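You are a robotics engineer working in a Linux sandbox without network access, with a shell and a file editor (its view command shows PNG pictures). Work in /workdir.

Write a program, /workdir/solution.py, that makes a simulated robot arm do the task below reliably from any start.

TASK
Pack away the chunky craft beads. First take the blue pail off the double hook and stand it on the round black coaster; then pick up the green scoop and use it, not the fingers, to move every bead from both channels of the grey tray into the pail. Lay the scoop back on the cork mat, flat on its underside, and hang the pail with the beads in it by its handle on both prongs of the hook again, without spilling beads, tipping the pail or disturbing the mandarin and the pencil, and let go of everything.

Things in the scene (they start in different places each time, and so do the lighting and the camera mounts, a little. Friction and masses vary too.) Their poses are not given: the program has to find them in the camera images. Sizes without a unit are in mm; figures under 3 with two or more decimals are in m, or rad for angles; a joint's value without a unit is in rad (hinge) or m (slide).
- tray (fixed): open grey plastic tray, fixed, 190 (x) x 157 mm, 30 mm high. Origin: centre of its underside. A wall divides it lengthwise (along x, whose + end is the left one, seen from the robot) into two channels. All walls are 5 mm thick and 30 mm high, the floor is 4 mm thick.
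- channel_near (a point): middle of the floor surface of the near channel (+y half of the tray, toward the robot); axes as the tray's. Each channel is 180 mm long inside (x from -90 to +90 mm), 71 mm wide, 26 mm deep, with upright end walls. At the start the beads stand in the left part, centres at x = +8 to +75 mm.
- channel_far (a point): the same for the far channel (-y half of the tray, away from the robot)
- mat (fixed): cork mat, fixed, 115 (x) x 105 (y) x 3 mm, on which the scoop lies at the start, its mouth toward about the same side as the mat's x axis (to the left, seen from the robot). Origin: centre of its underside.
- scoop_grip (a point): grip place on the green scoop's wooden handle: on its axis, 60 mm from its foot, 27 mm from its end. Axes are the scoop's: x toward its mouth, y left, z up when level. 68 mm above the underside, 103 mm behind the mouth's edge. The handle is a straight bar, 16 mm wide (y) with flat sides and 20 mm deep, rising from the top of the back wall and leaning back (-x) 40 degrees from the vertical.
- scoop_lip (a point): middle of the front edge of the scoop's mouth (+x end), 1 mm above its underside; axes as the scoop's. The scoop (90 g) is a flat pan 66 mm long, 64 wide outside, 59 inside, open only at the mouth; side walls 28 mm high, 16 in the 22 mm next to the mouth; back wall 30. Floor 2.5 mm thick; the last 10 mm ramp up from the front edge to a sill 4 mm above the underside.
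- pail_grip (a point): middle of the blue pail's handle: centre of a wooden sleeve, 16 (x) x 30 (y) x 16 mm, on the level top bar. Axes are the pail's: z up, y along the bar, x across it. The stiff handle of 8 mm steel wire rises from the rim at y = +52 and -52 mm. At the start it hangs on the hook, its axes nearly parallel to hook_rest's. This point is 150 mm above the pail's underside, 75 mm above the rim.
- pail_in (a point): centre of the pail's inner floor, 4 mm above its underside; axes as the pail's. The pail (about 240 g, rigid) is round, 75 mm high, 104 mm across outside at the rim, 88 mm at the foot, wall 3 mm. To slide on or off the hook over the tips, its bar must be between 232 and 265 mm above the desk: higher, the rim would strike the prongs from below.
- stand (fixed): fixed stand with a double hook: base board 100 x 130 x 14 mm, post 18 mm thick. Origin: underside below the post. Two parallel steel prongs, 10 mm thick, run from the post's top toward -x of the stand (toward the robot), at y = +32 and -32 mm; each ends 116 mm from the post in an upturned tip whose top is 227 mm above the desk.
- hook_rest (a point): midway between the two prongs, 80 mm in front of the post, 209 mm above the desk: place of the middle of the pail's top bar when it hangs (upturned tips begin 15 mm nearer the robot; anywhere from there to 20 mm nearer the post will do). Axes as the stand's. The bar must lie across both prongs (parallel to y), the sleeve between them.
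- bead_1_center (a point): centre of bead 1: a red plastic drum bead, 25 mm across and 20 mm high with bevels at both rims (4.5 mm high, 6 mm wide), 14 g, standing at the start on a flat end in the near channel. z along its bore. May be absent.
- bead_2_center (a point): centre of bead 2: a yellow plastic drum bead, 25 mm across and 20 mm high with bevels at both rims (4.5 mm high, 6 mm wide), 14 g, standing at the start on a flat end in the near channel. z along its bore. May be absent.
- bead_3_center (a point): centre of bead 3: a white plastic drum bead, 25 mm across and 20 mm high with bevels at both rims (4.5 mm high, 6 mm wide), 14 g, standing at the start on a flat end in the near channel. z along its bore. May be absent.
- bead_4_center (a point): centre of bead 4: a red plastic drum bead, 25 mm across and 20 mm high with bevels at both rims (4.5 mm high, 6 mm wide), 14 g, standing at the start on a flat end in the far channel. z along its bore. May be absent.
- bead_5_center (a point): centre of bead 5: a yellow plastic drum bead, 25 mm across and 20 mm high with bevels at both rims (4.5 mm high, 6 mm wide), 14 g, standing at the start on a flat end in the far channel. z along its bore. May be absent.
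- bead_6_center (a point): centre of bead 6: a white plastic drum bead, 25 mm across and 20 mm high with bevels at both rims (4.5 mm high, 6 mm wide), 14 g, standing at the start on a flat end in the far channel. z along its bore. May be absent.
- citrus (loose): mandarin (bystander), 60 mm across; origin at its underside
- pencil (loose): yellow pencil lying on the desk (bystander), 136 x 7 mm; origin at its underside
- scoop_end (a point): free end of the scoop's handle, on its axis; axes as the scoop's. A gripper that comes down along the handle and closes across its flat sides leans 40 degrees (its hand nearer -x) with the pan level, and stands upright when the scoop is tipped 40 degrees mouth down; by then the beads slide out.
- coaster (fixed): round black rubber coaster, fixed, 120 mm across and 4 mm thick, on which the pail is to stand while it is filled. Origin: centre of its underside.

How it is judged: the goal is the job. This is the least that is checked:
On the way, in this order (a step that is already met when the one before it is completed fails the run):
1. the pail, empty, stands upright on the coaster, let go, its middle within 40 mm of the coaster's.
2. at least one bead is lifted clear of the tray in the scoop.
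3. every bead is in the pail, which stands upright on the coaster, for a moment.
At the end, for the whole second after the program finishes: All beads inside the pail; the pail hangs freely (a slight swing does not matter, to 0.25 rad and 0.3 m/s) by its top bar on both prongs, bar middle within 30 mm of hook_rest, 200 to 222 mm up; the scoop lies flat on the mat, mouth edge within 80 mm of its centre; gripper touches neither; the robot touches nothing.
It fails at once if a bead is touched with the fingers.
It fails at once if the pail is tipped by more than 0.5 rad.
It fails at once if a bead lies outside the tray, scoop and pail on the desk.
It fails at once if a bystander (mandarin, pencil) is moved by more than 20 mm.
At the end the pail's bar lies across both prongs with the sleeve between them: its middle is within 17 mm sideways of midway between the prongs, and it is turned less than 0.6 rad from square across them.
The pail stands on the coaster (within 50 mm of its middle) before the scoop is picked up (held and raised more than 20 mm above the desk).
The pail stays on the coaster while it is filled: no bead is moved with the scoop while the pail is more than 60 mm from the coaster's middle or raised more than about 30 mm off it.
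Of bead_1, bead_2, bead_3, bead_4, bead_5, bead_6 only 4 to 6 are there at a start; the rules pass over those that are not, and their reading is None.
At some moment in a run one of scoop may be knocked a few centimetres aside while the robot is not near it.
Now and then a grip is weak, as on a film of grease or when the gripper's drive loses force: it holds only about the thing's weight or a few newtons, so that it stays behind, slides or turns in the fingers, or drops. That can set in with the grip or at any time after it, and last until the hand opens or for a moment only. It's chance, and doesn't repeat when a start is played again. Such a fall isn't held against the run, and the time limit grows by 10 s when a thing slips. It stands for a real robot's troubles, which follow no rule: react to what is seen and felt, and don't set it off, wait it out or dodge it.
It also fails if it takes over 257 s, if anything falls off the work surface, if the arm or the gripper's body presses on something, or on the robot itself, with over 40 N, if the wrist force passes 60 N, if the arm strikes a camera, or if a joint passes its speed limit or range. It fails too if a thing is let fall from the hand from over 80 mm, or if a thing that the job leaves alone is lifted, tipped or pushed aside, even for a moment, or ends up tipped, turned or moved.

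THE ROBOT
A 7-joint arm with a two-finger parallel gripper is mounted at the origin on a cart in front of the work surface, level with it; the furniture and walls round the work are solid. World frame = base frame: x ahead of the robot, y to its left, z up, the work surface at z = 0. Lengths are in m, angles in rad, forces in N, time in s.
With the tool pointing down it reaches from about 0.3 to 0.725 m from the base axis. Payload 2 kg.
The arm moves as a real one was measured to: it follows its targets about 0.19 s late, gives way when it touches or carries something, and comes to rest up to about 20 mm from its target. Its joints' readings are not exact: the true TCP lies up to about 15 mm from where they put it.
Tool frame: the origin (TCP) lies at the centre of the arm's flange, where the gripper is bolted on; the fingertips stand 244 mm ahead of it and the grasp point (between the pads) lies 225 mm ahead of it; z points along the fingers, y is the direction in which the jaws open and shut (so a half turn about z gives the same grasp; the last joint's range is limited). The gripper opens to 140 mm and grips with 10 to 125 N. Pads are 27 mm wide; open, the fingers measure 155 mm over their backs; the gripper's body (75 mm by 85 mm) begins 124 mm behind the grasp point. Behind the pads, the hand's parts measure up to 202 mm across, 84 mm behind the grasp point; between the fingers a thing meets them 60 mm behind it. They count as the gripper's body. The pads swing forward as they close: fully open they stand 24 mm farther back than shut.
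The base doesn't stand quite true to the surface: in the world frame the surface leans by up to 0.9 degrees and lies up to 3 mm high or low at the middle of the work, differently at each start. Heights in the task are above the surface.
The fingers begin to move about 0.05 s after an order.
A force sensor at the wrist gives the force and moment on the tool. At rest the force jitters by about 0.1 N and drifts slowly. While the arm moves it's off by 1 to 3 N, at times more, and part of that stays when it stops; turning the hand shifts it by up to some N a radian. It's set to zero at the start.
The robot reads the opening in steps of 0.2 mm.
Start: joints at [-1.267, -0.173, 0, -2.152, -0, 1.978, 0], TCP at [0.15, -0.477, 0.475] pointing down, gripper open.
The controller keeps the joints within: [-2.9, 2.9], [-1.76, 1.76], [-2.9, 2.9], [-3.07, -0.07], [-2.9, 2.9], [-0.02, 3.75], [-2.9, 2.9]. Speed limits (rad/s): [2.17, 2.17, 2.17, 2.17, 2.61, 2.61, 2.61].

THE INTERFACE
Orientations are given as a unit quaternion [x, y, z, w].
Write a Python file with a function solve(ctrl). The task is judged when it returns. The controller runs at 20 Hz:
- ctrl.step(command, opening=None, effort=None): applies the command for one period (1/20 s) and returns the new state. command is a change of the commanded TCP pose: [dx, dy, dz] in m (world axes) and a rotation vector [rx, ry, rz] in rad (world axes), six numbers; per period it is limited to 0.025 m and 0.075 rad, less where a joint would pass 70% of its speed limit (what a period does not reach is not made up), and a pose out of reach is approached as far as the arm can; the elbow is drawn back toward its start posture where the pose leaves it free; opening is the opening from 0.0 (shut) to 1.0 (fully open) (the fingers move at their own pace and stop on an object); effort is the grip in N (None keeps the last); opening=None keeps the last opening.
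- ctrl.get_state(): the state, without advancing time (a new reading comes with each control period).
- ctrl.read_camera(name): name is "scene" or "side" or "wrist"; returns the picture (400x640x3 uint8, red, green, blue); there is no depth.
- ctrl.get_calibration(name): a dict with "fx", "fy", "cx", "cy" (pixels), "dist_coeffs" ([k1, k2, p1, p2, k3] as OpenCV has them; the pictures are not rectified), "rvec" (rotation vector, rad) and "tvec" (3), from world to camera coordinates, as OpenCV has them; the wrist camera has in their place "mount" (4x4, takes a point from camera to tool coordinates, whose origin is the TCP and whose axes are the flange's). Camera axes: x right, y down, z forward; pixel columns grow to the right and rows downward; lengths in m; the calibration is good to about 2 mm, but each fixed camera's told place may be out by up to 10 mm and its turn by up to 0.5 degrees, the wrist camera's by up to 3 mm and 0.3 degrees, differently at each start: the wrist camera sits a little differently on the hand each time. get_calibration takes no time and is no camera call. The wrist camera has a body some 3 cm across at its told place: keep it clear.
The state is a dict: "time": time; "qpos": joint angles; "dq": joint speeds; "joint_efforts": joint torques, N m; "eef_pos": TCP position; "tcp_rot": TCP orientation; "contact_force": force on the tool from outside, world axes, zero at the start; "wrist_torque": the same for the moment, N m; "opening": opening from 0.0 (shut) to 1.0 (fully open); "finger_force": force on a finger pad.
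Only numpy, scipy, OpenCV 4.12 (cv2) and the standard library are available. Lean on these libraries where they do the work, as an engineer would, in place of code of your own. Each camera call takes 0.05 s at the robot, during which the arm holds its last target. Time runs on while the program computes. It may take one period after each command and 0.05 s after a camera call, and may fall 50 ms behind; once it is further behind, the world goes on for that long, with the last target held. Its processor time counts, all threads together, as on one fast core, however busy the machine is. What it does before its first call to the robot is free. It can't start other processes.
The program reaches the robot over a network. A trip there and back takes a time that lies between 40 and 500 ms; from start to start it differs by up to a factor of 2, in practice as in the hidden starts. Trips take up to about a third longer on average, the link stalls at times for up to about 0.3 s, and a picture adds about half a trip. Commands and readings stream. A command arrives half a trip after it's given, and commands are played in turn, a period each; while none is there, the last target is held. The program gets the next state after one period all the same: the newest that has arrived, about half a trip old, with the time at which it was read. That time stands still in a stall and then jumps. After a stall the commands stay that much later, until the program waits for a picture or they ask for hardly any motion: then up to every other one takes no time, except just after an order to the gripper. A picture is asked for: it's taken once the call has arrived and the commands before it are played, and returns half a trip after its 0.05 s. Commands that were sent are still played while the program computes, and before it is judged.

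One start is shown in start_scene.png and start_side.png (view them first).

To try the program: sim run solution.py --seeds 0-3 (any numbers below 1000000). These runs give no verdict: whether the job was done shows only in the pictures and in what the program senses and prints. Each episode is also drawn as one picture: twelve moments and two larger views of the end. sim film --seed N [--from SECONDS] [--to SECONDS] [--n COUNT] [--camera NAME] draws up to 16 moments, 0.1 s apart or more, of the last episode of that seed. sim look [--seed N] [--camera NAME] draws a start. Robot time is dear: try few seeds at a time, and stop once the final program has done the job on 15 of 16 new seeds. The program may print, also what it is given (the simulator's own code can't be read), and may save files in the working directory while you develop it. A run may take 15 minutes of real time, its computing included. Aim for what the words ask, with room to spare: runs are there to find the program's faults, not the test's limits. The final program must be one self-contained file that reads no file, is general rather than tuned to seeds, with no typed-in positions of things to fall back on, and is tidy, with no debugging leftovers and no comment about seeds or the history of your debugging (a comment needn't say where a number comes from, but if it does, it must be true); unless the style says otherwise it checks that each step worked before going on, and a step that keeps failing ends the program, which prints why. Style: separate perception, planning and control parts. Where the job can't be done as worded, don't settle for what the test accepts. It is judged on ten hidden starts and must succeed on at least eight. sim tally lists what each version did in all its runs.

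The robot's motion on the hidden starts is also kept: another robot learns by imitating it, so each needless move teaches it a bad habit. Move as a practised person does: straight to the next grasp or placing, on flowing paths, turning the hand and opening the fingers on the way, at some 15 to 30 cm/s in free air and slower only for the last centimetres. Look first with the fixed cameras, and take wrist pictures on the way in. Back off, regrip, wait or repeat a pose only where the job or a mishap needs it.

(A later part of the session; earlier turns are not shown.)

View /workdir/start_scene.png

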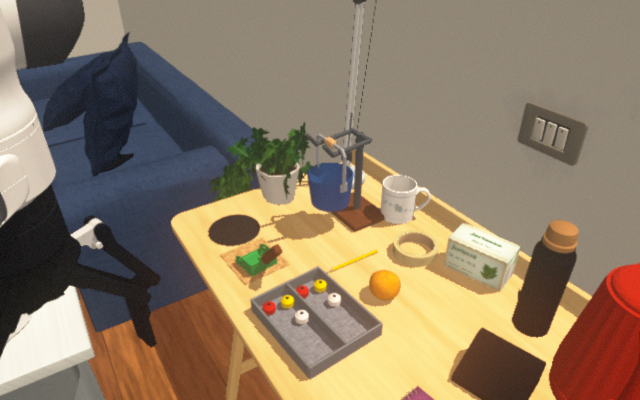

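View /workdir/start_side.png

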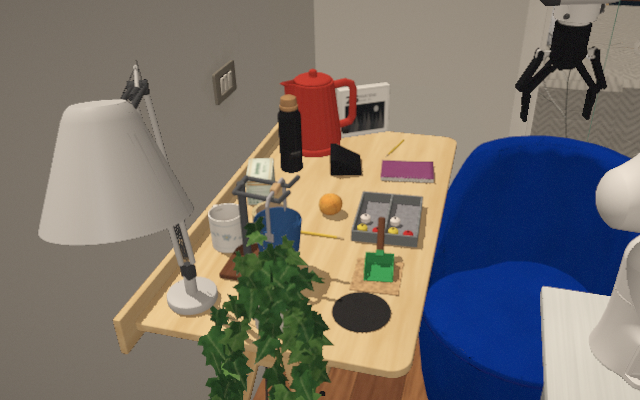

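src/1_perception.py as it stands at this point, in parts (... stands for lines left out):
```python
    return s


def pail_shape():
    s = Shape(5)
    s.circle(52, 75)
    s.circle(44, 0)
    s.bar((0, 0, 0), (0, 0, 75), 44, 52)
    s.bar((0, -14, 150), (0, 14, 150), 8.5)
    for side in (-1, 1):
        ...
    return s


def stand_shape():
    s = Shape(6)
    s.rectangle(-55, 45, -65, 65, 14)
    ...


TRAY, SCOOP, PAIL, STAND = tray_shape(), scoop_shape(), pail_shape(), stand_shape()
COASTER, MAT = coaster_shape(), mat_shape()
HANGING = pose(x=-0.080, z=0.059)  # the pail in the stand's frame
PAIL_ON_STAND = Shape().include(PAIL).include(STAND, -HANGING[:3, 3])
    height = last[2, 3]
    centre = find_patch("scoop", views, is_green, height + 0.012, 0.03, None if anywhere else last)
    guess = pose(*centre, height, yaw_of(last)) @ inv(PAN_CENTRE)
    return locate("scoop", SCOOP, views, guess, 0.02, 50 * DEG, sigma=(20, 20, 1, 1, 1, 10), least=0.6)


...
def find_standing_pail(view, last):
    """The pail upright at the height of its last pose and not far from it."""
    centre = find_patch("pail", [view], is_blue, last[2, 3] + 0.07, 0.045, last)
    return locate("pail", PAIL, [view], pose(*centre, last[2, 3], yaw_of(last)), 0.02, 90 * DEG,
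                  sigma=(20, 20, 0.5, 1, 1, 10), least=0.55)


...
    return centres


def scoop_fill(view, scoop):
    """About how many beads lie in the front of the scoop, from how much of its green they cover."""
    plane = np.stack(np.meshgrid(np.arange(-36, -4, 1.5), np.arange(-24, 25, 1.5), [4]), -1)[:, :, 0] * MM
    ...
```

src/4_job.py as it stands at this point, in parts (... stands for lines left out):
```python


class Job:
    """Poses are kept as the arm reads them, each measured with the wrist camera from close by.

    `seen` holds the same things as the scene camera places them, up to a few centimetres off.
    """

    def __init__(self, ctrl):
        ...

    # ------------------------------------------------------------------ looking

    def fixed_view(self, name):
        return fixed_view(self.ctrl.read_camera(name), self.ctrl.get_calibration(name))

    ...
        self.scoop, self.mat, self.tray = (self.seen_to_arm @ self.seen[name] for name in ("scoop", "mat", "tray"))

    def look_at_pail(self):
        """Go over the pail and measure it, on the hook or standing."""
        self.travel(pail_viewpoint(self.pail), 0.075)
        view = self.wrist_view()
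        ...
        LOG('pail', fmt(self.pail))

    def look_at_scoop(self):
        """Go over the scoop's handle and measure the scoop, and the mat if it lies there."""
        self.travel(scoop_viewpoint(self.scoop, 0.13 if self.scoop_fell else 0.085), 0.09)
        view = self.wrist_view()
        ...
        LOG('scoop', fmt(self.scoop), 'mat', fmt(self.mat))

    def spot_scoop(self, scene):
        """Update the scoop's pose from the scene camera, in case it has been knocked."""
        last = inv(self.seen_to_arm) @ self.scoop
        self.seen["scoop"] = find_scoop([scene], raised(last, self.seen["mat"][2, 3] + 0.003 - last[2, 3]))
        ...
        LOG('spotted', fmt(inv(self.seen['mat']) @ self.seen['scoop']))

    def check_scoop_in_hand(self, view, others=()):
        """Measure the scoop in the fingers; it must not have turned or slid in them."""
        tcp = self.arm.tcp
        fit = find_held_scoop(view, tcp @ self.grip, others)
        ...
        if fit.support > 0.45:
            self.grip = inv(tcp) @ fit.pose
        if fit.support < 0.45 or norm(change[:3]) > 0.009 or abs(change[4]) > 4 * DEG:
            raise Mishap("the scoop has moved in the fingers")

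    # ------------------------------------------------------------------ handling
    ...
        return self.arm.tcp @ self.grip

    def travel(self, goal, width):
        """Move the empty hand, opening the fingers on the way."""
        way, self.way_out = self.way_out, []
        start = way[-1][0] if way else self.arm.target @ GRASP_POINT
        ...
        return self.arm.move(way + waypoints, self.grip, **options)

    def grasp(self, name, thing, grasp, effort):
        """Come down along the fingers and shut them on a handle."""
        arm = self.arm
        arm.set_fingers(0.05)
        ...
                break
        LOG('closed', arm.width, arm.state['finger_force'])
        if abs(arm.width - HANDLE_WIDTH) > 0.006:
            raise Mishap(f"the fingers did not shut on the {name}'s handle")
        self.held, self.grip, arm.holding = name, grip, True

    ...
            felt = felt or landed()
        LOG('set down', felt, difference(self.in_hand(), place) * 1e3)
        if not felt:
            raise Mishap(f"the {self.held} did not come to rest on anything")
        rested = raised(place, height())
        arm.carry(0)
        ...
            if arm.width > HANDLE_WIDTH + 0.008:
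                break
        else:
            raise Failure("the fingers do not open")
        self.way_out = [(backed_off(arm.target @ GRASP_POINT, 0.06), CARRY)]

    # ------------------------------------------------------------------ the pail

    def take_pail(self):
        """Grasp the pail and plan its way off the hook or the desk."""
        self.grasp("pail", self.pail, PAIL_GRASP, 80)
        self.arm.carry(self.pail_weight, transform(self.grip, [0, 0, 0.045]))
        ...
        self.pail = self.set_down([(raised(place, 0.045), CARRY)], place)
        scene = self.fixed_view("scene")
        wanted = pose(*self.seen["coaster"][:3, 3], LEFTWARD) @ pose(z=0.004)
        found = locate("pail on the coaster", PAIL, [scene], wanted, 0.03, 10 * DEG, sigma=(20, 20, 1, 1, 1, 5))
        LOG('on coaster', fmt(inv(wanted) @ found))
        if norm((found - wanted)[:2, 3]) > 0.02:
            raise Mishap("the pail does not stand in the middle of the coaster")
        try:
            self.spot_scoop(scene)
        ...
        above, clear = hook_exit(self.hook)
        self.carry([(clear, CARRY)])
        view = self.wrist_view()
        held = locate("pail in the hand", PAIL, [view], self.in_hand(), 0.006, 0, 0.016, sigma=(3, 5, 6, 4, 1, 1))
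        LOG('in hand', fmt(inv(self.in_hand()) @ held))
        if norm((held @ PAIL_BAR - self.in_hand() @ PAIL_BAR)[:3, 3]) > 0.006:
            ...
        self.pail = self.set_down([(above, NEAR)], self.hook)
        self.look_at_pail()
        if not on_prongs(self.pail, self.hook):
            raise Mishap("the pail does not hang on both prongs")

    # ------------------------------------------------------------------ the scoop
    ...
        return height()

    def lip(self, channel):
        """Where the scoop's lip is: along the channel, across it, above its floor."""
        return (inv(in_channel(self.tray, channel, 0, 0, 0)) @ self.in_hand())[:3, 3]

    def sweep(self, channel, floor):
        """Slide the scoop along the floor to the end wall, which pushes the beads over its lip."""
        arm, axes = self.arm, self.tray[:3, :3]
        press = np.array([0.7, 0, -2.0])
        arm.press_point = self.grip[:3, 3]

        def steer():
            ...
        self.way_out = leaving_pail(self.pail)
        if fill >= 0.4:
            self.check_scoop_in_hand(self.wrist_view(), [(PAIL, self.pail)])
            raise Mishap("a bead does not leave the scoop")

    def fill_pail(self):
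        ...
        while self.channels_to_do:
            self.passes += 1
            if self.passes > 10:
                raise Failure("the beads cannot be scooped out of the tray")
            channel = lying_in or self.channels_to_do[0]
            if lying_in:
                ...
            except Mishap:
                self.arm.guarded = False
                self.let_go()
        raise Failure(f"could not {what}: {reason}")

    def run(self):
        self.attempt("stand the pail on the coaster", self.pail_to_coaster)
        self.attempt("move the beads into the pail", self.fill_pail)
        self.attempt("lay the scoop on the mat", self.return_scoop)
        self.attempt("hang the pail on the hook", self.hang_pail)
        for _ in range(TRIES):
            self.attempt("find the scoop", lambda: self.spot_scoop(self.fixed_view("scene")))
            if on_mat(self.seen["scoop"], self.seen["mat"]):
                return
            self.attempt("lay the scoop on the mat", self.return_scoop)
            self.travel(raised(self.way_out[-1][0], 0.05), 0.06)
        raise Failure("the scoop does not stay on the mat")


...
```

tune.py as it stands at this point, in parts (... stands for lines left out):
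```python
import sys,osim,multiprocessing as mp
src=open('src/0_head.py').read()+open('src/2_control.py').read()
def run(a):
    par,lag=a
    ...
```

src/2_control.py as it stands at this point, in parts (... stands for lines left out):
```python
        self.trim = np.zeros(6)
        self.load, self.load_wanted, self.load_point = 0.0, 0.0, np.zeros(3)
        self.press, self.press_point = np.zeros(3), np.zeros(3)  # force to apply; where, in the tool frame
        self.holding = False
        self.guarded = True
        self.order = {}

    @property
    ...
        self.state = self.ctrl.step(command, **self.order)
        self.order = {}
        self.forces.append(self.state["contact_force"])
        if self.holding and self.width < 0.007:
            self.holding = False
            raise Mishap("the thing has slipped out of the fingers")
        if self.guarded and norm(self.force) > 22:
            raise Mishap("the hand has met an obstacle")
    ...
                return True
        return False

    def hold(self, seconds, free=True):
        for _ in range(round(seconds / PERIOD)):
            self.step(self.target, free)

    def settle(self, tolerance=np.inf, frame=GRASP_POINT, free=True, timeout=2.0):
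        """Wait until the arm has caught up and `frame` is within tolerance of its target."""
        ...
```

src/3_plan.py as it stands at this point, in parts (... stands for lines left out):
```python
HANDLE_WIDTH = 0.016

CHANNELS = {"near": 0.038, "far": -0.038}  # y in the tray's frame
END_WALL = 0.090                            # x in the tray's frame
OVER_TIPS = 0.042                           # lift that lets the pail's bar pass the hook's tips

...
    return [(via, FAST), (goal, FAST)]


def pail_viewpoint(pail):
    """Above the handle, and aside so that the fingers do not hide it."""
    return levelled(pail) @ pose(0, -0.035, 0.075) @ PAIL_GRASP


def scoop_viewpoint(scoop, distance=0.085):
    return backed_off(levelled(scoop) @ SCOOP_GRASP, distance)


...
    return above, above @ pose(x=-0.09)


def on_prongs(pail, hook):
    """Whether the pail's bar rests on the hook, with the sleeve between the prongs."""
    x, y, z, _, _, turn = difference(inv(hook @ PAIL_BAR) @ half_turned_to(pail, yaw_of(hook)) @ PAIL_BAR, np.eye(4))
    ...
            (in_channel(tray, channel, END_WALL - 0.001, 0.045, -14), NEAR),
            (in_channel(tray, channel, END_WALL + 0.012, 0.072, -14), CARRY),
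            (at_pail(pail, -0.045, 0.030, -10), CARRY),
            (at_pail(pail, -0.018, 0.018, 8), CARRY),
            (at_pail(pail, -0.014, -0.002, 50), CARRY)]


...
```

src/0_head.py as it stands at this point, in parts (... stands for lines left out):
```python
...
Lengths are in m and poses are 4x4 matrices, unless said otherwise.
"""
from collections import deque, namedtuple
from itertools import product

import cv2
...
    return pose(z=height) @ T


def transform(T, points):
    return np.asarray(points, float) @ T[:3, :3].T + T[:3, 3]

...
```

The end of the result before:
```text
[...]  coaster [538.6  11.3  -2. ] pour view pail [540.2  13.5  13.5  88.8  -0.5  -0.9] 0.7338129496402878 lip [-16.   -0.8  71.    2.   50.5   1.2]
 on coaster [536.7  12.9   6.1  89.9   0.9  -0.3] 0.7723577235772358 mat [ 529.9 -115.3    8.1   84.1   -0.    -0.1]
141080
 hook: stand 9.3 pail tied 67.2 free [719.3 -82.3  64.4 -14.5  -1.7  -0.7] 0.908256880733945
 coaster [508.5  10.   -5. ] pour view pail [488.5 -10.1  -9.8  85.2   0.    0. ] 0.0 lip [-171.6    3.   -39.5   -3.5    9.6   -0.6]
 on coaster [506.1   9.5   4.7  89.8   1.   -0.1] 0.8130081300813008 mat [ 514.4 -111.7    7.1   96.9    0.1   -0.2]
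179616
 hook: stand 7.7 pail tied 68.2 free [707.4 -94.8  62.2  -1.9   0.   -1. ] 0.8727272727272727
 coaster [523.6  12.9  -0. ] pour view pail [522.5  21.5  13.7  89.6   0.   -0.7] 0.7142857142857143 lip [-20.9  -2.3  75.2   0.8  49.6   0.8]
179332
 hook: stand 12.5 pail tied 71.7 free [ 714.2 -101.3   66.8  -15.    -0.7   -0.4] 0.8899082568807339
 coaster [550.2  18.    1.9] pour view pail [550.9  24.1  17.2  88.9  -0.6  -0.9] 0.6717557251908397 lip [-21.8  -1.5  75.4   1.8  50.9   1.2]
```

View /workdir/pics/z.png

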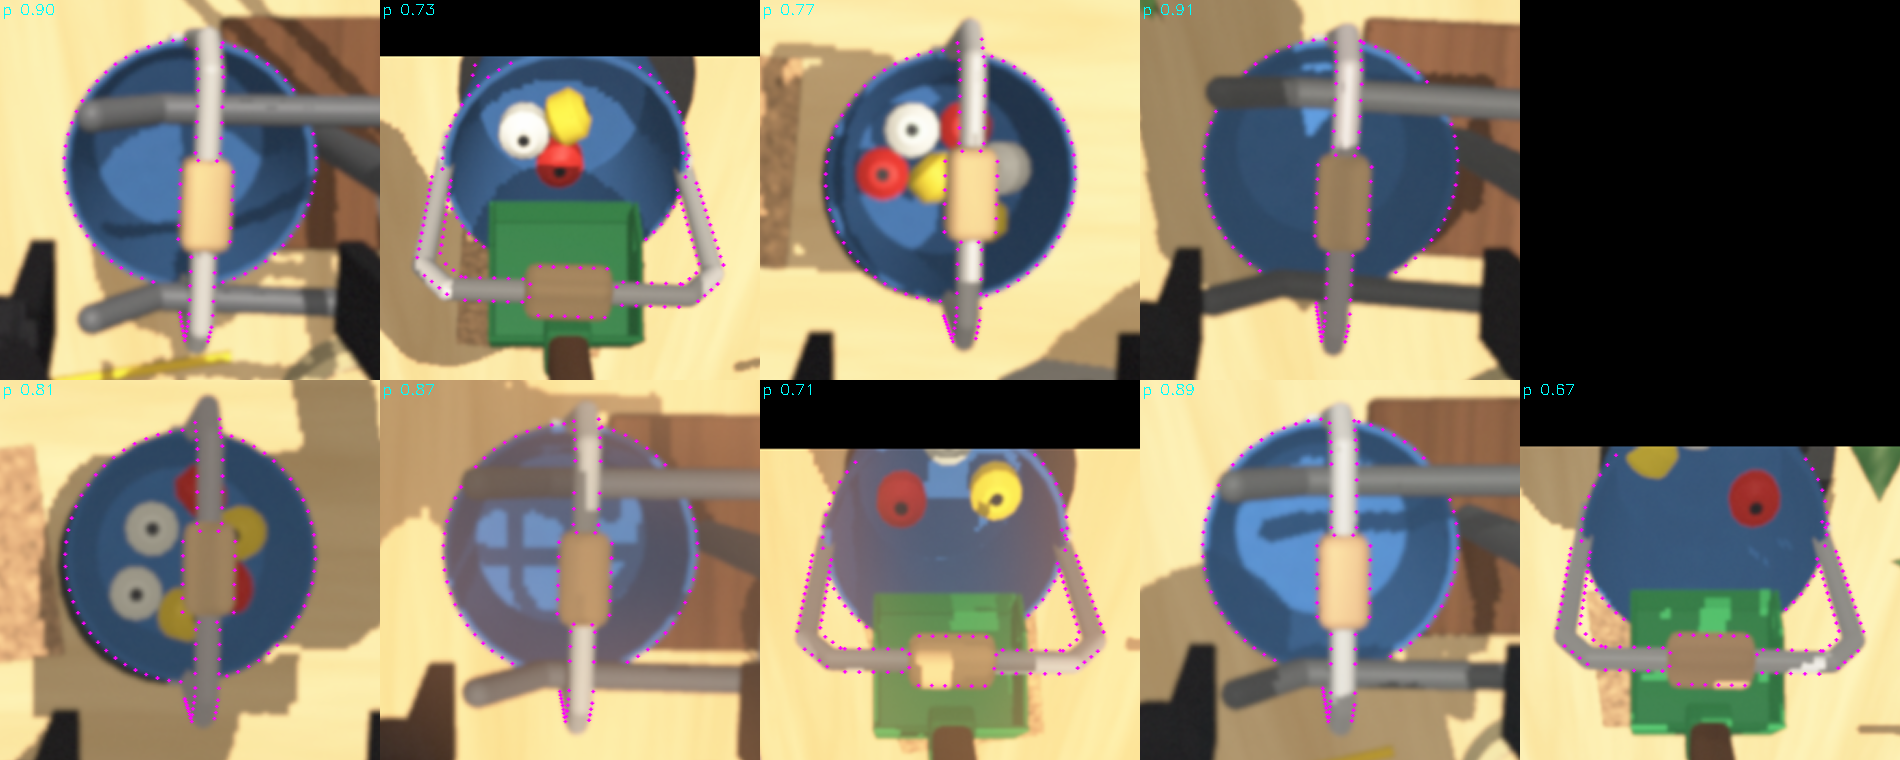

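```bash
cd /workdir; cat > st.py <<'E'
import pickle,sys,numpy as np
np.set_printoptions(precision=2,suppress=True,linewidth=200)
S=pickle.load(open('d/r_%s.pkl'%sys.argv[1],'rb'))
if len(sys.argv)>2:
  for s in S['states']:
    if float(sys.argv[2])<s['time']<float(sys.argv[3]): print('%.2f'%s['time'],(s['eef_pos']*1e3).round(),'%.1f %.1f'%(s['opening']*140,s['finger_force']),s['contact_force'],s['wrist_torque'])
else:
  last=-9
  for s in S['states']:
    f=np.linalg.norm(s['contact_force'])
    if f>7 and s['time']>last+.3: print('%.2f'%s['time'],s['contact_force'],end='; ');last=s['time']
E
python3 st.py 141080 17.3 18.6; python3 st.py 141080; echo; python3 st.py 151310
```

```text
17.31 [ 504. -236.  287.] 49.9 0.0 [ 0.47  0.06 -0.07] [-0.52 -0.06 -0.01]
17.36 [ 504. -237.  287.] 49.0 0.0 [ 0.21 -0.11 -0.02] [-0.52 -0.07 -0.  ]
17.41 [ 504. -237.  287.] 38.1 0.0 [ 0.18 -0.    0.06] [-0.51 -0.06 -0.01]
17.45 [ 504. -237.  287.] 27.6 0.0 [ 0.23 -0.03 -0.1 ] [-0.51 -0.06 -0.01]
17.50 [ 504. -237.  287.] 15.5 20.3 [-0.41 -1.18  3.93] [-0.21 -0.87 -0.4 ]
17.56 [ 504. -237.  287.] 13.7 107.0 [-0.83 -0.09  1.88] [-0.34  0.21  0.12]
17.61 [ 504. -237.  287.] 13.7 107.0 [-0.23 -0.01  1.22] [-0.26  0.02  0.05]
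17.66 [ 504. -237.  287.] 13.7 107.0 [-0.51 -0.33  1.19] [-0.37  0.14  0.09]
17.71 [ 504. -237.  287.] 13.7 107.9 [-0.02  0.34  0.88] [-0.34 -0.02  0.02]
17.76 [ 504. -237.  287.] 14.6 59.2 [ 0.67  0.14 -0.31] [-0.55 -0.13 -0.03]
17.81 [ 504. -237.  287.] 15.7 11.5 [ 0.    0.33 -0.35] [-0.5  -0.07 -0.01]
17.86 [ 504. -237.  287.] 15.7 7.1 [ 0.26 -0.36  0.3 ] [-0.58 -0.04  0.01]
17.91 [ 504. -237.  287.] 16.0 6.6 [-0.12 -0.08 -0.48] [-0.56 -0.03  0.  ]
17.96 [ 504. -237.  288.] 16.0 6.5 [-0.12  0.03 -0.86] [-0.54  0.03  0.04]
17.99 [ 504. -237.  288.] 16.0 6.5 [ 0.33 -0.   -1.36] [-0.58 -0.05  0.01]
18.06 [ 504. -237.  290.] 16.0 6.3 [-0.08 -0.28 -2.02] [-0.57 -0.11 -0.04]
18.11 [ 504. -236.  292.] 16.0 6.0 [-0.2  -0.61 -2.22] [-0.57 -0.12 -0.04]
18.16 [ 505. -236.  296.] 16.0 5.3 [ 0.46 -0.91 -1.83] [-0.58 -0.08 -0.01]
18.21 [ 505. -236.  302.] 15.7 4.4 [ 0.68 -0.17 -1.67] [-0.53 -0.06  0.01]
18.24 [ 505. -237.  306.] 15.7 3.9 [ 0.8   0.35 -1.83] [-0.51 -0.02  0.01]
18.31 [ 505. -239.  317.] 15.7 5.8 [ 0.6   1.33 -0.88] [-0.43 -0.05 -0.  ]
18.36 [ 504. -241.  326.] 15.5 6.3 [ 0.55  1.8  -0.46] [-0.34 -0.1   0.01]
18.41 [ 503. -246.  334.] 15.3 6.3 [-0.01  1.45  0.13] [-0.27 -0.09 -0.  ]
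18.46 [ 501. -252.  340.] 4.1 0.0 [0.59 2.19 0.76] [-0.26 -0.1  -0.03]
18.49 [ 500. -258.  344.] 0.5 0.0 [0.98 1.65 1.83] [-0.27 -0.09 -0.02]
18.56 [ 495. -272.  348.] 0.0 0.0 [1.34 1.4  0.47] [-0.34 -0.12 -0.03]
11.43 [-4.38  1.45 10.01]; 11.78 [-4.12  0.24  6.36]; 44.02 [-1.46 -1.26  7.64]; 55.78 [-1.03 -2.74  7.33]; 81.08 [-1.56 -1.35  8.28]; 
11.73 [-1.31  1.48  7.96]; 12.09 [-2.85  0.89  8.61]; 23.15 [-0.98 -0.21  7.2 ]; 40.38 [-1.02 -0.6   7.16]; 53.77 [-1.5  -1.62  9.54]; 74.58 [-1.9  -1.42  6.85];
```

```bash
cd /workdir; python3 - <<'E'
def rep(a,b):
    global s
    assert s.count(a)==1,(s.count(a),a)
    s=s.replace(a,b)
s=open('src/1_perception.py').read()
rep("s.circle(52, 75)","s.circle(51.3, 75)");rep("(0, 0, 75), 44, 52)","(0, 0, 75), 44, 51.3)")
rep('''last[2, 3], yaw_of(last)), 0.02, 90 * DEG,
                  sigma=(20, 20, 0.5, 1, 1, 10), least=0.55)''','''last[2, 3], yaw_of(last)), 0.02, 90 * DEG,
                  sigma=(20, 20, 2, 1, 1, 10), least=0.5)''')
rep("sigma=(20, 20, 1, 1, 1, 10), least=0.6)","sigma=(20, 20, 1, 1, 1, 10), least=0.55)")
a=s.index("def scoop_fill");b=s.index("def fixed_view")
s=s[:a]+'''def scoop_fill(view, scoop, pail=None):
    """About how many beads lie in the front of the scoop, from how much of its green they cover.

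    What lies behind the pail's handle is left out.
    """
    cell = 1.5 * MM
    plane = np.stack(np.meshgrid(np.arange(-24, -2) * cell, np.arange(-16, 17) * cell, [0.004]), -1)[:, :, 0]
    points = transform(scoop, plane)
    covered = ~is_green(view.sample(view.project(points)))
    if pail is not None:
        hidden = PAIL.hides(transform(inv(pail), view.eye), transform(inv(pail), points.reshape(-1, 3)) + [0, 0, 0.012])
        covered &= cv2.dilate(hidden.reshape(covered.shape).astype(np.uint8), np.ones((11, 11))) == 0
    return covered.sum() * cell ** 2 / (np.pi * 0.011 ** 2)


'''+s[b:]
rep('''        hidden = PAIL.hides(transform(inv(pail), view.eye), transform(inv(pail), points.reshape(-1, 3)) + [0, 0, 0.012])''','''        hidden = PAIL_HANDLE.hides(transform(inv(pail), view.eye), transform(inv(pail), points.reshape(-1, 3)))''')
a=s.index("def pail_shape");b=s.index("def stand_shape")
s=s[:a]+'''def pail_handle_shape():
    s = Shape(5)
    s.bar((0, -14, 150), (0, 14, 150), 8.5)
    for side in (-1, 1):
        s.line((-6, 15 * side, 150), (6, 15 * side, 150))
        s.bar((0, 15 * side, 150), (0, 41 * side, 150), 4)
        s.bar((0, 41 * side, 150), (0, 52 * side, 138), 4)
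        s.bar((0, 52 * side, 138), (0, 52 * side, 78), 4)
    return s


def pail_shape():
    s = pail_handle_shape()
    s.circle(51.3, 75)
    s.circle(44, 0)
    s.bar((0, 0, 0), (0, 0, 75), 44, 51.3)
    return s


'''+s[b:]
rep("COASTER, MAT = coaster_shape(), mat_shape()","COASTER, MAT, PAIL_HANDLE = coaster_shape(), mat_shape(), pail_handle_shape()")
open('src/1_perception.py','w').write(s)

s=open('src/2_control.py').read()
rep('''        if self.holding and self.width < 0.007:''','''        self.weakened |= self.holding and self.state["finger_force"] < 25
        if self.holding and self.width < 0.007:''')
rep("        self.holding = False\n        self.guarded","        self.holding = False\n        self.weakened = False            # the grip has lost its force at some time since it began\n        self.guarded")
open('src/2_control.py','w').write(s)

s=open('src/3_plan.py').read()
rep("(at_pail(pail, -0.018, 0.018, 8), CARRY)","(at_pail(pail, -0.016, 0.018, 8), CARRY)")
rep("(at_pail(pail, -0.014, -0.002, 50), CARRY)","(at_pail(pail, -0.011, -0.002, 50), CARRY)")
rep('''def pail_viewpoint(pail):''','''def pail_viewpoint(pail, extra):''')
rep("pose(0, -0.035, 0.075)","pose(0, -0.035, 0.075 + extra)")
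rep('''def scoop_viewpoint(scoop, distance=0.085):
    return backed_off(levelled(scoop) @ SCOOP_GRASP, distance)''','''def scoop_viewpoint(scoop, extra):
    return backed_off(levelled(scoop) @ SCOOP_GRASP, 0.085 + extra)''')
rep('''def on_prongs(''','''def over_prongs(pail, hook):
    return (inv(hook) @ pail)[0, 3] > -0.03


def on_prongs(''')
open('src/3_plan.py','w').write(s)
E
cat > src/4_job.py <<'E'

# ======================================================================== the job

PAIL_WEIGHT, SCOOP_WEIGHT, BEAD_WEIGHT = 2.4, 0.9, 0.14  # N
PAIL_EFFORT, SCOOP_EFFORT = 80, 110                      # N
TRIES, MOST_PASSES = 4, 9


class Job:
    """Poses are kept as the arm reads them, each measured with the wrist camera from close by.

    `seen` holds the same things as the scene camera places them, up to a few centimetres off.
    """

    def __init__(self, ctrl):
        self.ctrl = ctrl
        self.arm = Arm(ctrl)
        self.seen = survey(self.fixed_view("scene"), self.fixed_view("side"))
        self.seen_to_arm = np.eye(4)
        self.pail = self.seen["pail"]
        self.hook = self.coaster = self.scoop = self.mat = self.tray = None
        self.held, self.grip = None, None   # name of the thing in the hand, its pose in the tool frame
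        self.way_out = []                   # waypoints that begin the next move, clearing what is near
        self.scoop_fell = False
        self.loaded_from = None             # the channel whose beads are in the scoop
        self.channels_to_do = list(CHANNELS)
        self.passes, self.beads_poured = 0, 0
        self.stand_back = 0.0               # extra distance for a second look at what was not found

    # ------------------------------------------------------------------ looking

    def fixed_view(self, name):
        return fixed_view(self.ctrl.read_camera(name), self.ctrl.get_calibration(name))

    def wrist_view(self, free=True):
        self.arm.settle(free=free)
        picture = self.ctrl.read_camera("wrist")
        self.arm.state = self.ctrl.get_state()
        return wrist_view(picture, self.ctrl.get_calibration("wrist"), self.arm.tcp, self.arm.width)

    def first_look(self, view):
        """From over the hook: find it, the pail and the coaster, and how far the scene camera is off."""
        pail, hook = find_hung_pail(view, self.pail)
        guess = pose(*(pail - self.seen["pail"])[:3, 3]) @ self.seen["coaster"]
        coaster = locate("coaster", COASTER, [view], guess, 0.03, 0, 0.016, sigma=FROM_CLOSE)
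        self.pail, self.hook = pail, hook
        self.coaster = pose(*coaster[:2, 3], hook[2, 3] - HANGING[2, 3], LEFTWARD)
        self.seen_to_arm = pose(*(self.coaster - self.seen["coaster"])[:3, 3])
        self.scoop, self.mat, self.tray = (self.seen_to_arm @ self.seen[name] for name in ("scoop", "mat", "tray"))
        LOG('hook', fmt(hook), 'coaster', fmt(self.coaster))

    def pail_is_up(self):
        return self.pail[2, 3] > self.coaster[2, 3] + 0.03

    def look_at_pail(self):
        """Go over the pail and measure it, on the hook or standing."""
        self.travel(pail_viewpoint(self.pail, self.stand_back), 0.075)
        view = self.wrist_view()
        if self.hook is None:
            self.first_look(view)
        elif self.pail_is_up():
            try:
                self.pail = locate("pail", PAIL, [view], self.hook, 0.03, 20 * DEG, 0,
                                   [(STAND, self.hook @ inv(HANGING))], (10, 10, 2, 3, 3, 5), least=0.55)
            except NotSeen:
                self.pail = find_standing_pail(view, at_height(self.pail, self.coaster[2, 3]))
        else:
            self.pail = find_standing_pail(view, self.pail)
        self.pail = half_turned_to(self.pail, 45 * DEG)
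        LOG('pail', fmt(self.pail))

    def look_at_scoop(self):
        """Go over the scoop's handle and measure the scoop, and the mat if it lies there."""
        fell, self.scoop_fell = self.scoop_fell, True  # if it is not found, search widely next time
        self.travel(scoop_viewpoint(self.scoop, self.stand_back + 0.045 * fell), 0.09)
        view = self.wrist_view()
        if fell:
            self.scoop = find_fallen_scoop(view, self.scoop)
        if tilt_of(self.scoop) < 5 * DEG:
            if norm((self.scoop - self.mat)[:2, 3]) < 0.1:
                self.mat = locate("mat", MAT, [view], self.mat, 0.016, 4 * DEG, 0.008, [(SCOOP, self.scoop)],
                                  (10, 10, 8, 0.5, 0.5, 5), least=0.3)
            if abs(self.scoop[2, 3] - self.mat[2, 3]) < 0.014:
                self.scoop = find_scoop([view], at_height(self.scoop, self.mat[2, 3] + 0.003))
        self.scoop_fell = False
        LOG('scoop', fmt(self.scoop), 'mat', fmt(self.mat))

    def spot_scoop(self, scene):
        """Update the scoop's pose from the scene camera, in case it has been knocked."""
        last = at_height(inv(self.seen_to_arm) @ self.scoop, self.seen["mat"][2, 3] + 0.003)
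        self.seen["scoop"] = find_scoop([scene], last)
        self.scoop = self.seen_to_arm @ self.seen["scoop"]
        LOG('spotted', fmt(inv(self.seen['mat']) @ self.seen['scoop']))

    def check_scoop_in_hand(self, view, others=()):
        """Measure the scoop in the fingers; it must not have turned or slid in them."""
        expected = self.in_hand()
        fit = find_held_scoop(view, expected, others)
        change = difference(inv(expected) @ fit.pose, np.eye(4))
        LOG('in hand', fmt(inv(expected) @ fit.pose), round(fit.support, 2))
        if fit.support > 0.45:
            self.grip = inv(self.arm.tcp) @ fit.pose
        if fit.support <= 0.45 or norm(change[:3]) > 0.009 or abs(change[4]) > 4 * DEG:
            raise Mishap("the scoop has moved in the fingers")

    def measure_tray(self, view, reach):
        self.tray = locate("tray", TRAY, [view], self.tray, reach, 3 * DEG, 0.6 * reach, [(SCOOP, self.in_hand())],
                           FROM_CLOSE, count=5)
        LOG('tray', fmt(self.tray))

    # ------------------------------------------------------------------ handling

    def in_hand(self):
        return self.arm.tcp @ self.grip

    def travel(self, goal, width):
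        """Move the empty hand, opening the fingers on the way."""
        way, self.way_out = self.way_out, []
        start = way[-1][0] if way else self.arm.target @ GRASP_POINT
        self.arm.set_fingers(width)
        self.arm.move(way + arc(start, goal))

    def carry(self, waypoints, until=None, may_stop=lambda: True, **options):
        """Move the held thing. A weak grip ends the move wherever stopping is safer than going on."""
        def watch():
            if self.arm.weakened and may_stop():
                raise Mishap(f"the grip on the {self.held} has gone weak")
            return until is not None and until()

        way, self.way_out = self.way_out, []
        return self.arm.move(way + waypoints, self.grip, until=watch, **options)

    def grasp(self, name, thing, grasp, effort):
        """Come down along the fingers and shut them on a handle."""
        arm, goal = self.arm, thing @ grasp
        arm.set_fingers(0.05)
        arm.move([(backed_off(goal, 0.055), NEAR), (backed_off(goal, 0.015), NEAR), (goal, SLOW)])
        arm.settle(3 * MM, timeout=1.0)
        grip = centred_in_fingers(inv(arm.tcp) @ thing, grasp)
        arm.set_fingers(0, effort)
        widths = deque(maxlen=3)
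        for _ in range(30):
            stamp = arm.time
            arm.step(arm.target, free=False)
            if arm.time > stamp:
                widths.append(arm.width)
            if arm.width < 2 * HANDLE_WIDTH and len(widths) == 3 and np.ptp(widths) < 0.5 * MM:
                break
        LOG('closed', arm.width, arm.state['finger_force'])
        if abs(arm.width - HANDLE_WIDTH) > 0.006:
            raise Mishap(f"the fingers did not shut on the {name}'s handle")
        self.held, self.grip, arm.holding, arm.weakened = name, grip, True, False

    def set_down(self, waypoints, place, may_stop=lambda: False):
        """Carry the thing along waypoints, lower it onto its place until that is felt, and let go."""
        arm = self.arm
        unloaded = [arm.force[2]]

        def height():
            return self.in_hand()[2, 3] - place[2, 3]

        def landed():
            if height() > 0.025 or norm((self.in_hand() - place)[:2, 3]) > 0.015:
                unloaded[0] = arm.force[2]
            return arm.force[2] - unloaded[0] > (1.8 if height() < 0.010 else 5.0)

        felt = self.carry(waypoints + [(raised(place, 0.013), NEAR), (raised(place, -0.018), TOUCH)], landed, may_stop)
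        for _ in range(0 if felt else 10):
            arm.step(arm.target, free=False)
            felt = felt or landed()
        LOG('set down', felt, difference(self.in_hand(), place) * 1e3)
        if not felt and not arm.weakened:
            raise Mishap(f"the {self.held} did not come to rest on anything")
        rested = raised(place, height())
        arm.carry(0)
        arm.move([(rested, NEAR)], self.grip, free=False, blend=0.15)
        self.let_go()
        return rested if felt and not arm.weakened and height() < 0.010 else place

    def let_go(self):
        arm = self.arm
        self.held, arm.holding, arm.press = None, False, np.zeros(3)
        arm.carry(0)
        arm.set_fingers(0.05)
        for _ in range(30):
            arm.step(arm.target, free=False)
            if arm.width > HANDLE_WIDTH + 0.008:
                break
        else:
            raise Failure("the fingers do not open")
        self.way_out = [(backed_off(arm.target @ GRASP_POINT, 0.06), CARRY)]

    # ------------------------------------------------------------------ the pail

    def take_pail(self):
        """Grasp the pail and plan its way off the hook or the desk."""
        self.grasp("pail", self.pail, PAIL_GRASP, PAIL_EFFORT)
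        self.arm.carry(PAIL_WEIGHT + self.beads_poured * BEAD_WEIGHT, transform(self.grip, [0, 0, 0.045]))
        if self.pail_is_up():
            above, clear = hook_exit(pose(*self.pail[:3, 3], yaw_of(self.hook)))
            self.way_out = [(raised(above, 0.003), NEAR), (clear, NEAR)]
        else:
            self.way_out = [(raised(self.pail, 0.045), NEAR)]

    def stand_pail(self, height=0.045, **options):
        place = raised(self.coaster, 0.004)
        self.pail = self.set_down([(raised(place, height), CARRY)], place, **options)

    def pail_to_coaster(self):
        self.look_at_pail()
        self.take_pail()
        self.stand_pail(may_stop=lambda: over_prongs(self.arm.target @ self.grip, self.hook))
        scene = self.fixed_view("scene")
        wanted = pose(*self.seen["coaster"][:3, 3], LEFTWARD) @ pose(z=0.004)
        found = locate("pail on the coaster", PAIL, [scene], wanted, 0.03, 10 * DEG, sigma=(20, 20, 1, 1, 1, 5))
        LOG('on coaster', fmt(inv(wanted) @ found))
        if norm((found - wanted)[:2, 3]) > 0.02:
            raise Mishap("the pail does not stand in the middle of the coaster")
        with suppress(NotSeen):  # the wrist camera looks for it anyway
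            self.spot_scoop(scene)

    def hang_pail(self):
        self.look_at_pail()
        if on_prongs(self.pail, self.hook):
            return
        self.take_pail()
        above, clear = hook_exit(self.hook)
        self.carry([(clear, CARRY)])
        view = self.wrist_view()
        held = locate("pail in the hand", PAIL, [view], self.in_hand(), 0.006, 0, 0.016, sigma=(3, 5, 6, 4, 1, 1))
        LOG('in hand', fmt(inv(self.in_hand()) @ held))
        if self.arm.weakened or norm((held @ PAIL_BAR - self.in_hand() @ PAIL_BAR)[:3, 3]) > 0.010:
            self.grip = inv(self.arm.tcp) @ held
            raise Mishap("the pail has moved in the fingers")
        self.pail = self.set_down([(above, NEAR)], self.hook)
        self.look_at_pail()
        if not on_prongs(self.pail, self.hook):
            raise Mishap("the pail does not hang on both prongs")

    # ------------------------------------------------------------------ the scoop

    def take_scoop(self):
        self.look_at_scoop()
        self.grasp("scoop", self.scoop, SCOOP_GRASP, SCOOP_EFFORT)
        self.arm.carry(SCOOP_WEIGHT, transform(self.grip, [-0.055, 0, 0.025]))
        self.way_out = [(raised(self.scoop, 0.06), CARRY)]

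    def lip(self, channel):
        """Where the scoop's lip is: along the channel, across it, above its floor."""
        return (inv(in_channel(self.tray, channel, 0, 0, 0)) @ self.in_hand())[:3, 3]

    def dip(self, channel):
        """Lower the scoop, mouth first, to the floor behind the beads. False if it lands on something else."""
        arm = self.arm
        self.carry([(in_channel(self.tray, channel, 0.025, 0.056, 0), FAST)])
        view = self.wrist_view()
        self.check_scoop_in_hand(view)
        self.measure_tray(view, 0.02)
        unloaded = arm.force[2]

        def landed():
            height = self.lip(channel)[2]
            return height < 0.034 and arm.force[2] - unloaded > (1.5 if height < 0.008 else 3.0)

        self.carry([(in_channel(self.tray, channel, ENTRY, 0.038, 14), NEAR),
                    (in_channel(self.tray, channel, ENTRY, 0.012, 14), 0.06),
                    (in_channel(self.tray, channel, ENTRY, -0.020, 14), TOUCH)], landed)
        LOG('floor', self.lip(channel) * 1e3, arm.force[2] - unloaded)
        if abs(self.lip(channel)[2]) > 0.012:
            self.way_out = [(in_channel(self.tray, channel, ENTRY, 0.056, 10), NEAR)]
            return False
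        return True

    def sweep(self, channel):
        """Slide the scoop along the floor to the end wall, which pushes the beads over its lip.

        Returns about how many beads it has taken up, or None if it did not get there.
        """
        arm, axes = self.arm, self.tray[:3, :3]
        start, _, floor = self.lip(channel)
        press = np.array([0.9, 0, -2.8])
        arm.press_point = self.grip[:3, 3]

        def steer():
            press[1] = np.clip(press[1] - 30 * self.lip(channel)[1], -1.5, 1.5)
            arm.press = axes @ press
            LOG(' ', self.lip(channel) * 1e3, press, axes.T @ arm.force, arm.state['wrist_torque'] * 10)

        stroke = [(start + 0.001, 13, NEAR), (0.020, 4, 0.11), (END_WALL - 0.025, 3, SLOW), (END_WALL + 0.002, 3, 0.06)]
        self.carry([(in_channel(self.tray, channel, x, floor, pitch), speed) for x, pitch, speed in stroke
                    if x > start + 0.01 or x > END_WALL or start < 0], steer, free=False)
        # A bead can jam on the edge of a side wall: press harder and work the scoop from side to side.
        for i in range(90):
            if self.lip(channel)[0] > END_WALL - 0.005 or arm.weakened:
                break
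            press[0] = min(press[0] + 0.25, 6.0)
            sideways = 3.5 * np.sin(2 * np.pi * max(0, i - 14) * PERIOD / 1.2)
            arm.press = axes @ (press + [0, sideways, 0])
            arm.step(arm.target, free=False)
            LOG(' ', self.lip(channel) * 1e3, axes.T @ arm.press, axes.T @ arm.force, arm.state['wrist_torque'] * 10)
        arm.press = axes @ [1.5, 0, -1.5]
        view = self.wrist_view(free=False)
        self.check_scoop_in_hand(view)
        self.measure_tray(view, 0.006)
        arm.press = np.zeros(3)
        LOG('swept', i, self.lip(channel) * 1e3, 'fill', scoop_fill(view, self.in_hand()))
        if self.lip(channel)[0] < END_WALL - 0.008:
            self.way_out = [(in_channel(self.tray, channel, 0.03, floor + 0.002, 6), SLOW),
                            (in_channel(self.tray, channel, 0.02, 0.056, 0), NEAR)]
            return None
        return round(scoop_fill(view, self.in_hand()))

    def pour(self, channel, beads):
        arm = self.arm
        self.loaded_from = channel
        arm.carry(SCOOP_WEIGHT + beads * BEAD_WEIGHT, transform(self.grip, [-0.05, 0, 0.025]))
        self.carry(pouring_path(self.tray, channel, self.pail), may_stop=lambda: self.lip(channel)[0] < END_WALL + 0.01)
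        arm.carry(SCOOP_WEIGHT, transform(self.grip, [-0.055, 0, 0.025]))
        self.loaded_from, self.beads_poured = None, self.beads_poured + beads
        for steeper in (60, None):
            view = self.wrist_view()
            self.pail = locate("pail", PAIL, [view], self.pail, 0.016, 4 * DEG, 0.008, [(SCOOP, self.in_hand())],
                               (10, 10, 4, 1, 1, 3), least=0.35)
            fill = scoop_fill(view, self.in_hand(), self.pail)
            LOG('poured', fill, fmt(inv(self.pail) @ self.in_hand()))
            if fill < 0.3 or arm.weakened:
                break
            if steeper is None:
                raise Mishap("a bead does not leave the scoop")
            self.carry([(at_pail(self.pail, -0.018, 0.002, steeper), FAST)], blend=0.2)
        self.way_out = leaving_pail(self.pail)

    def fill_pail(self):
        if not self.channels_to_do:
            return
        self.take_scoop()
        lying_in = channel_holding(self.scoop, self.tray)
        while self.channels_to_do:
            self.passes += 1
            if self.passes > MOST_PASSES:
                raise Failure("the beads cannot be scooped out of the tray")
            channel = lying_in or self.channels_to_do[0]
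            if lying_in:
                self.way_out, lying_in = [], None
            elif not self.dip(channel):
                continue
            beads = self.sweep(channel)
            if beads is None:
                continue
            self.pour(channel, beads)
            left = beads_in_tray(self.fixed_view("scene"), self.seen["tray"])
            # A spot that the scoop has just swept over without taking anything up is no bead.
            self.channels_to_do = [name for name, y in CHANNELS.items()
                                   if (name != channel and name in self.channels_to_do)
                                   or (name == channel and beads and any(bead[1] * y > 0 for bead in left))]

    def lay_scoop_down(self, pitch=0.0):
        place = self.mat @ pose(z=0.003) @ inv(PAN_CENTRE) @ pose(pitch=pitch)
        self.scoop = levelled(self.set_down([(raised(place, 0.055), CARRY)], place))

    def return_scoop(self):
        if self.held != "scoop":
            self.take_scoop()
        self.way_out = self.way_out[:1]
        self.lay_scoop_down()

    # ------------------------------------------------------------------ mishaps

    def rest_pail(self, gone):
        """Put the pail on the nearer of hook and coaster, or note where it must have fallen."""
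        here = levelled(self.in_hand())
        on_hook = over_prongs(here, self.hook)
        if gone:
            self.pail = self.hook if on_hook else at_height(here, self.coaster[2, 3])
        elif on_hook and here[2, 3] > self.hook[2, 3] + 0.008:
            self.pail = self.set_down([(at_height(self.hook, here[2, 3]), NEAR)], self.hook)
        elif not on_hook and here[2, 3] > self.pail[2, 3] + 0.008:
            self.stand_pail(min(0.045, here[2, 3] - self.coaster[2, 3]))

    def rest_scoop(self, gone):
        """Put the scoop in its channel if it holds beads, else on the mat, or note where it must have fallen."""
        here = self.in_hand()
        lifted = here[2, 3] > self.mat[2, 3] + 0.012
        self.scoop, self.scoop_fell = at_height(levelled(here), self.mat[2, 3] + 0.003), gone or self.arm.weakened
        if gone or not lifted:
            return
        if self.loaded_from:
            place = in_channel(self.tray, self.loaded_from, END_WALL - 0.004, 0, 0)
            self.scoop = self.set_down([(at_height(place @ pose(pitch=-8 * DEG), here[2, 3]), CARRY)], place)
            return
        if norm((here - self.pail)[:2, 3]) < 0.06:
            self.way_out = leaving_pail(self.pail)[:1]
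        else:
            self.way_out = [(at_height(here, max(here[2, 3], self.mat[2, 3] + 0.07)), CARRY)]
        turned = norm(difference(self.grip @ SCOOP_GRASP, GRASP_POINT)[3:])
        self.lay_scoop_down(max(0.0, turned - 20 * DEG))

    def recover(self):
        """Stop, leave what is in the hand in a safe place, and get ready to look for it again."""
        arm = self.arm
        arm.press, self.way_out = np.zeros(3), []
        if norm(arm.force) > 10:
            arm.yield_to_contact()
        for _ in range(2):  # a thing on its way to a safe place may still fall
            with suppress(Mishap):
                if self.held:
                    (self.rest_pail if self.held == "pail" else self.rest_scoop)(gone=not arm.holding)
                break
        self.loaded_from = None
        self.let_go()

    def attempt(self, what, step):
        self.stand_back = 0.0
        for _ in range(TRIES):
            try:
                return step()
            except Mishap as mishap:
                reason = str(mishap)
                print(f"While trying to {what}: {reason}.")
                LOG('MISHAP', mishap)
                if isinstance(mishap, NotSeen):
                    self.stand_back += 0.025
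            self.recover()
        raise Failure(f"could not {what}: {reason}")

    def run(self):
        self.attempt("stand the pail on the coaster", self.pail_to_coaster)
        self.attempt("move the beads into the pail", self.fill_pail)
        self.attempt("lay the scoop on the mat", self.return_scoop)
        self.attempt("hang the pail on the hook", self.hang_pail)
        for _ in range(TRIES):
            self.attempt("find the scoop", lambda: self.spot_scoop(self.fixed_view("scene")))
            if on_mat(self.seen["scoop"], self.seen["mat"]):
                return
            self.attempt("lay the scoop on the mat", self.return_scoop)
            self.travel(raised(self.way_out[-1][0], 0.05), 0.06)
        raise Failure("the scoop does not stay on the mat")


def solve(ctrl):
    try:
        Job(ctrl).run()
        print("Done.")
    except (Failure, Mishap) as reason:
        print(f"Stopped: {reason}.")
E
python3 - <<'E'
def rep(a,b):
    global s
    assert s.count(a)==1,(s.count(a),a)
    s=s.replace(a,b)
s=open('/workdir/src/0_head.py').read()
rep("from itertools","from contextlib import suppress\nfrom itertools")
rep("def transform(","def at_height(T, z):\n    return raised(T, z - T[2, 3])\n\n\ndef transform(")
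open('/workdir/src/0_head.py','w').write(s)
s=open('/workdir/src/3_plan.py').read()
rep("END_WALL = 0.090                            # x in the tray's frame","ENTRY, END_WALL = -0.015, 0.090             # x in the tray's frame")
open('/workdir/src/3_plan.py','w').write(s)
s=open('/workdir/src/2_control.py').read()
rep('''    def hold(self, seconds, free=True):
        for _ in range(round(seconds / PERIOD)):
            self.step(self.target, free)
''','''    def yield_to_contact(self):
        """Take the target back to where the arm is, which ends its pressing on an obstacle."""
        self.guarded = False
        with suppress(Mishap):
            self.move([(self.tcp @ GRASP_POINT, 0.3)], free=False, blend=0.2)
            self.settle(free=False)
        self.guarded = True
''')
open('/workdir/src/2_control.py','w').write(s)
E
cat > go.sh <<'E'
cat src/*.py dbg.py wrap.py $2 > r.py; sim run r.py --seeds $1 > out.txt; cat out.txt >> all.txt; grep -E "^seed.*(ran|fail|stop)|peaks|KEY|MISHAP|Stopped|Done|Error|line |floor|swept|poured|set down|tray score|INJ" out.txt | sed 's/peaks (forces smoothed over 0.04 s; joint_speed as a share of its limit)://' | cut -c1-150
E
sh go.sh 4-9
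```

```text
seed 4: ran (62.37 s, 3.57 s of it while the program computed)
   {'wrist_N': 11.03, 'joint_speed': 0.54}
    KEY 166576
     11.64 set down True [  0.4   2.8   1.    5.2  -0.2 -11.9]
     22.16 floor [-14.2  -0.2   2.9] 1.5906
     24.85 swept 0 [90.4  3.4  0.1] fill 2.8293
     29.85 poured 0.0 [-15.4   2.   73.8   1.1  49.5   1.3]
     30.05 tray score 2.1346326 0.20125088
     35.42 floor [-14.3  -0.    1.3] 2.7881
     38.39 swept 3 [90.   1.9  0.1] fill 0.8938
     43.76 poured 0.0059 [-11.9  -2.   74.3   0.6  49.6   1.4]
     43.98 tray score 0.20165366 0.20469846
     46.33 set down True [ 0.6 -0.9 -0.4 -4.5  3.3 -1.9]
     57.57 set down True [-2.1 -3.   0.5 -9.2  1.3  1. ]
    Done.
seed 5: ran (77.2 s, 4.2 s of it while the program computed)
   {'wrist_N': 10.99, 'joint_speed': 0.5}
    KEY 203059
      7.96 MISHAP the grip on the pail has gone weak
     17.15 set down True [ -0.5   2.2  -0.1   7.2  -1.1 -11. ]
     26.29 MISHAP the scoop has moved in the fingers
     28.79 set down True [-0.2  0.9 -3.2  4.5 -0.2 -0.7]
     38.16 floor [-14.3  -0.7   0.6] 1.6534
     41.15 swept 4 [90.   3.7  0.5] fill 2.7997
     45.96 poured 0.0 [-16.7   3.8  72.4   2.2  50.7   2.2]
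     46.12 tray score 3.1858678 0.17047465
     51.02 floor [-14.9  -0.9  -0.6] 1.7023
     53.58 swept 0 [90.   3.7  0.6] fill 2.7582
     58.93 poured 0.1184 [-11.1  -2.8  76.3   1.5  50.9   2.8]
     59.10 tray score 0.16247712 0.17274444
     61.55 set down True [ 1.6 -0.4 -2.6  0.2  1.  -4.1]
     73.00 set down True [ 0.8 -2.6  0.8 -6.8  0.3 -0.2]
    Done.
seed 6: ran (64.23 s, 3.26 s of it while the program computed)
   {'wrist_N': 11.5, 'joint_speed': 0.61}
    KEY 206646
     11.88 set down True [ -0.1   3.    1.9   5.3   0.5 -10.8]
     23.88 floor [-14.2  -1.6   3.1] 2.2851
     26.60 swept 0 [89.8  3.2  1.5] fill 1.4383
     31.52 poured 0.0 [-15.    1.   73.9   1.2  49.6   1.2]
     31.73 tray score 2.1941142 0.19370668
     36.79 floor [-14.8  -0.2   1.6] 1.9486
     39.74 swept 4 [90.   1.   0.1] fill 1.4916
     44.67 poured 0.0 [-10.2  -0.4  73.7   0.8  49.7   1.9]
     44.88 tray score 0.1823343 0.1932045
     47.24 set down True [ 0.4 -0.3 -0.4 -1.7  1.8 -2.6]
     59.50 set down True [-1.9 -2.  -0.7 -6.5  1.4 -1.1]
    Done.
seed 7: ran (60.49 s, 3.8 s of it while the program computed)
   {'wrist_N': 10.32, 'joint_speed': 0.52}
    KEY 195528
     11.68 set down True [ -0.    2.8  -0.1   5.4   0.2 -12.7]
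     22.24 floor [-15.5  -1.1   5.9] 2.2133
     25.03 swept 0 [90.1  3.7  1.1] fill 2.8411
     29.76 poured 0.0 [-16.5  -0.7  72.9   2.5  50.3   2.4]
     29.88 tray score 2.6130583 0.24425687
     34.71 floor [-15.7  -1.    1.7] 2.5885
     37.23 swept 0 [89.9  3.5  1.9] fill 2.6103
     41.99 poured 0.0 [-9.7 -0.9 72.8  1.6 50.4  3.5]
     42.12 tray score 0.2552154 0.25004277
     44.57 set down True [-0.1  0.2 -0.3  0.1  2.9 -1.2]
     55.87 set down True [-0.4 -3.4  1.8 -8.6  0.8  2.5]
    Done.
seed 8: ran (77.56 s, 4.21 s of it while the program computed)
   {'wrist_N': 11.12, 'joint_speed': 0.64}
    KEY 179901
     12.24 set down True [  0.1   2.6   0.2   5.8  -0.5 -10.3]
     23.60 floor [-13.9  -1.    6. ] 1.9632
     26.06 swept 0 [89.8  3.7  5.1] fill 2.0065
     31.01 poured 0.0 [-15.4  -0.5  72.3   1.9  49.6   1.7]
     31.22 tray score 2.3134296 0.27834657
     36.01 floor [-13.7  -1.2   3.8] 2.2325
     38.65 swept 0 [89.9  3.8  3.1] fill 2.6517
     43.65 poured 0.0 [-10.9  -2.1  73.7   1.2  49.5   2.1]
     43.86 tray score 0.25814667 0.27552208
     46.16 set down True [ 0.9  0.1  1.4  1.1  1.8 -1.8]
     57.72 set down True [ 0.8 -3.7  1.1 -8.8  0.5  0.8]
     66.16 MISHAP the thing has slipped out of the fingers
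     74.21 set down True [-1.1 -0.2  0.3  1.4  0.9  1.1]
    Done.
seed 9: ran (67.59 s, 3.32 s of it while the program computed)
   {'wrist_N': 8.99, 'joint_speed': 0.62}
    KEY 183832
     11.18 set down True [  0.5   2.8   2.    4.7   0.8 -11.1]
     21.78 floor [-14.2  -0.1   6.1] 1.5484
     24.41 swept 1 [89.   3.7  4.1] fill 2.1604
     29.42 poured 0.0 [-15.6   4.4  75.6   1.4  49.5   1.3]
     29.59 tray score 3.0563915 0.19333954
     34.45 floor [-13.9  -0.5   2.7] 2.0517
     37.10 swept 0 [89.8  2.6  2. ] fill 1.971
     42.02 poured 0.0 [-10.7  -0.5  72.8   0.8  49.5   1.9]
     42.18 tray score 0.19704683 0.1840752
     44.53 set down True [-0.   0.3 -0.6  0.2  2.6 -1. ]
     55.65 set down True [-1.7 -2.9  0.5 -9.1  1.  -2.6]
     64.45 set down True [-0.1  2.1  1.9  1.2  2.8  0. ]
    Done.
```

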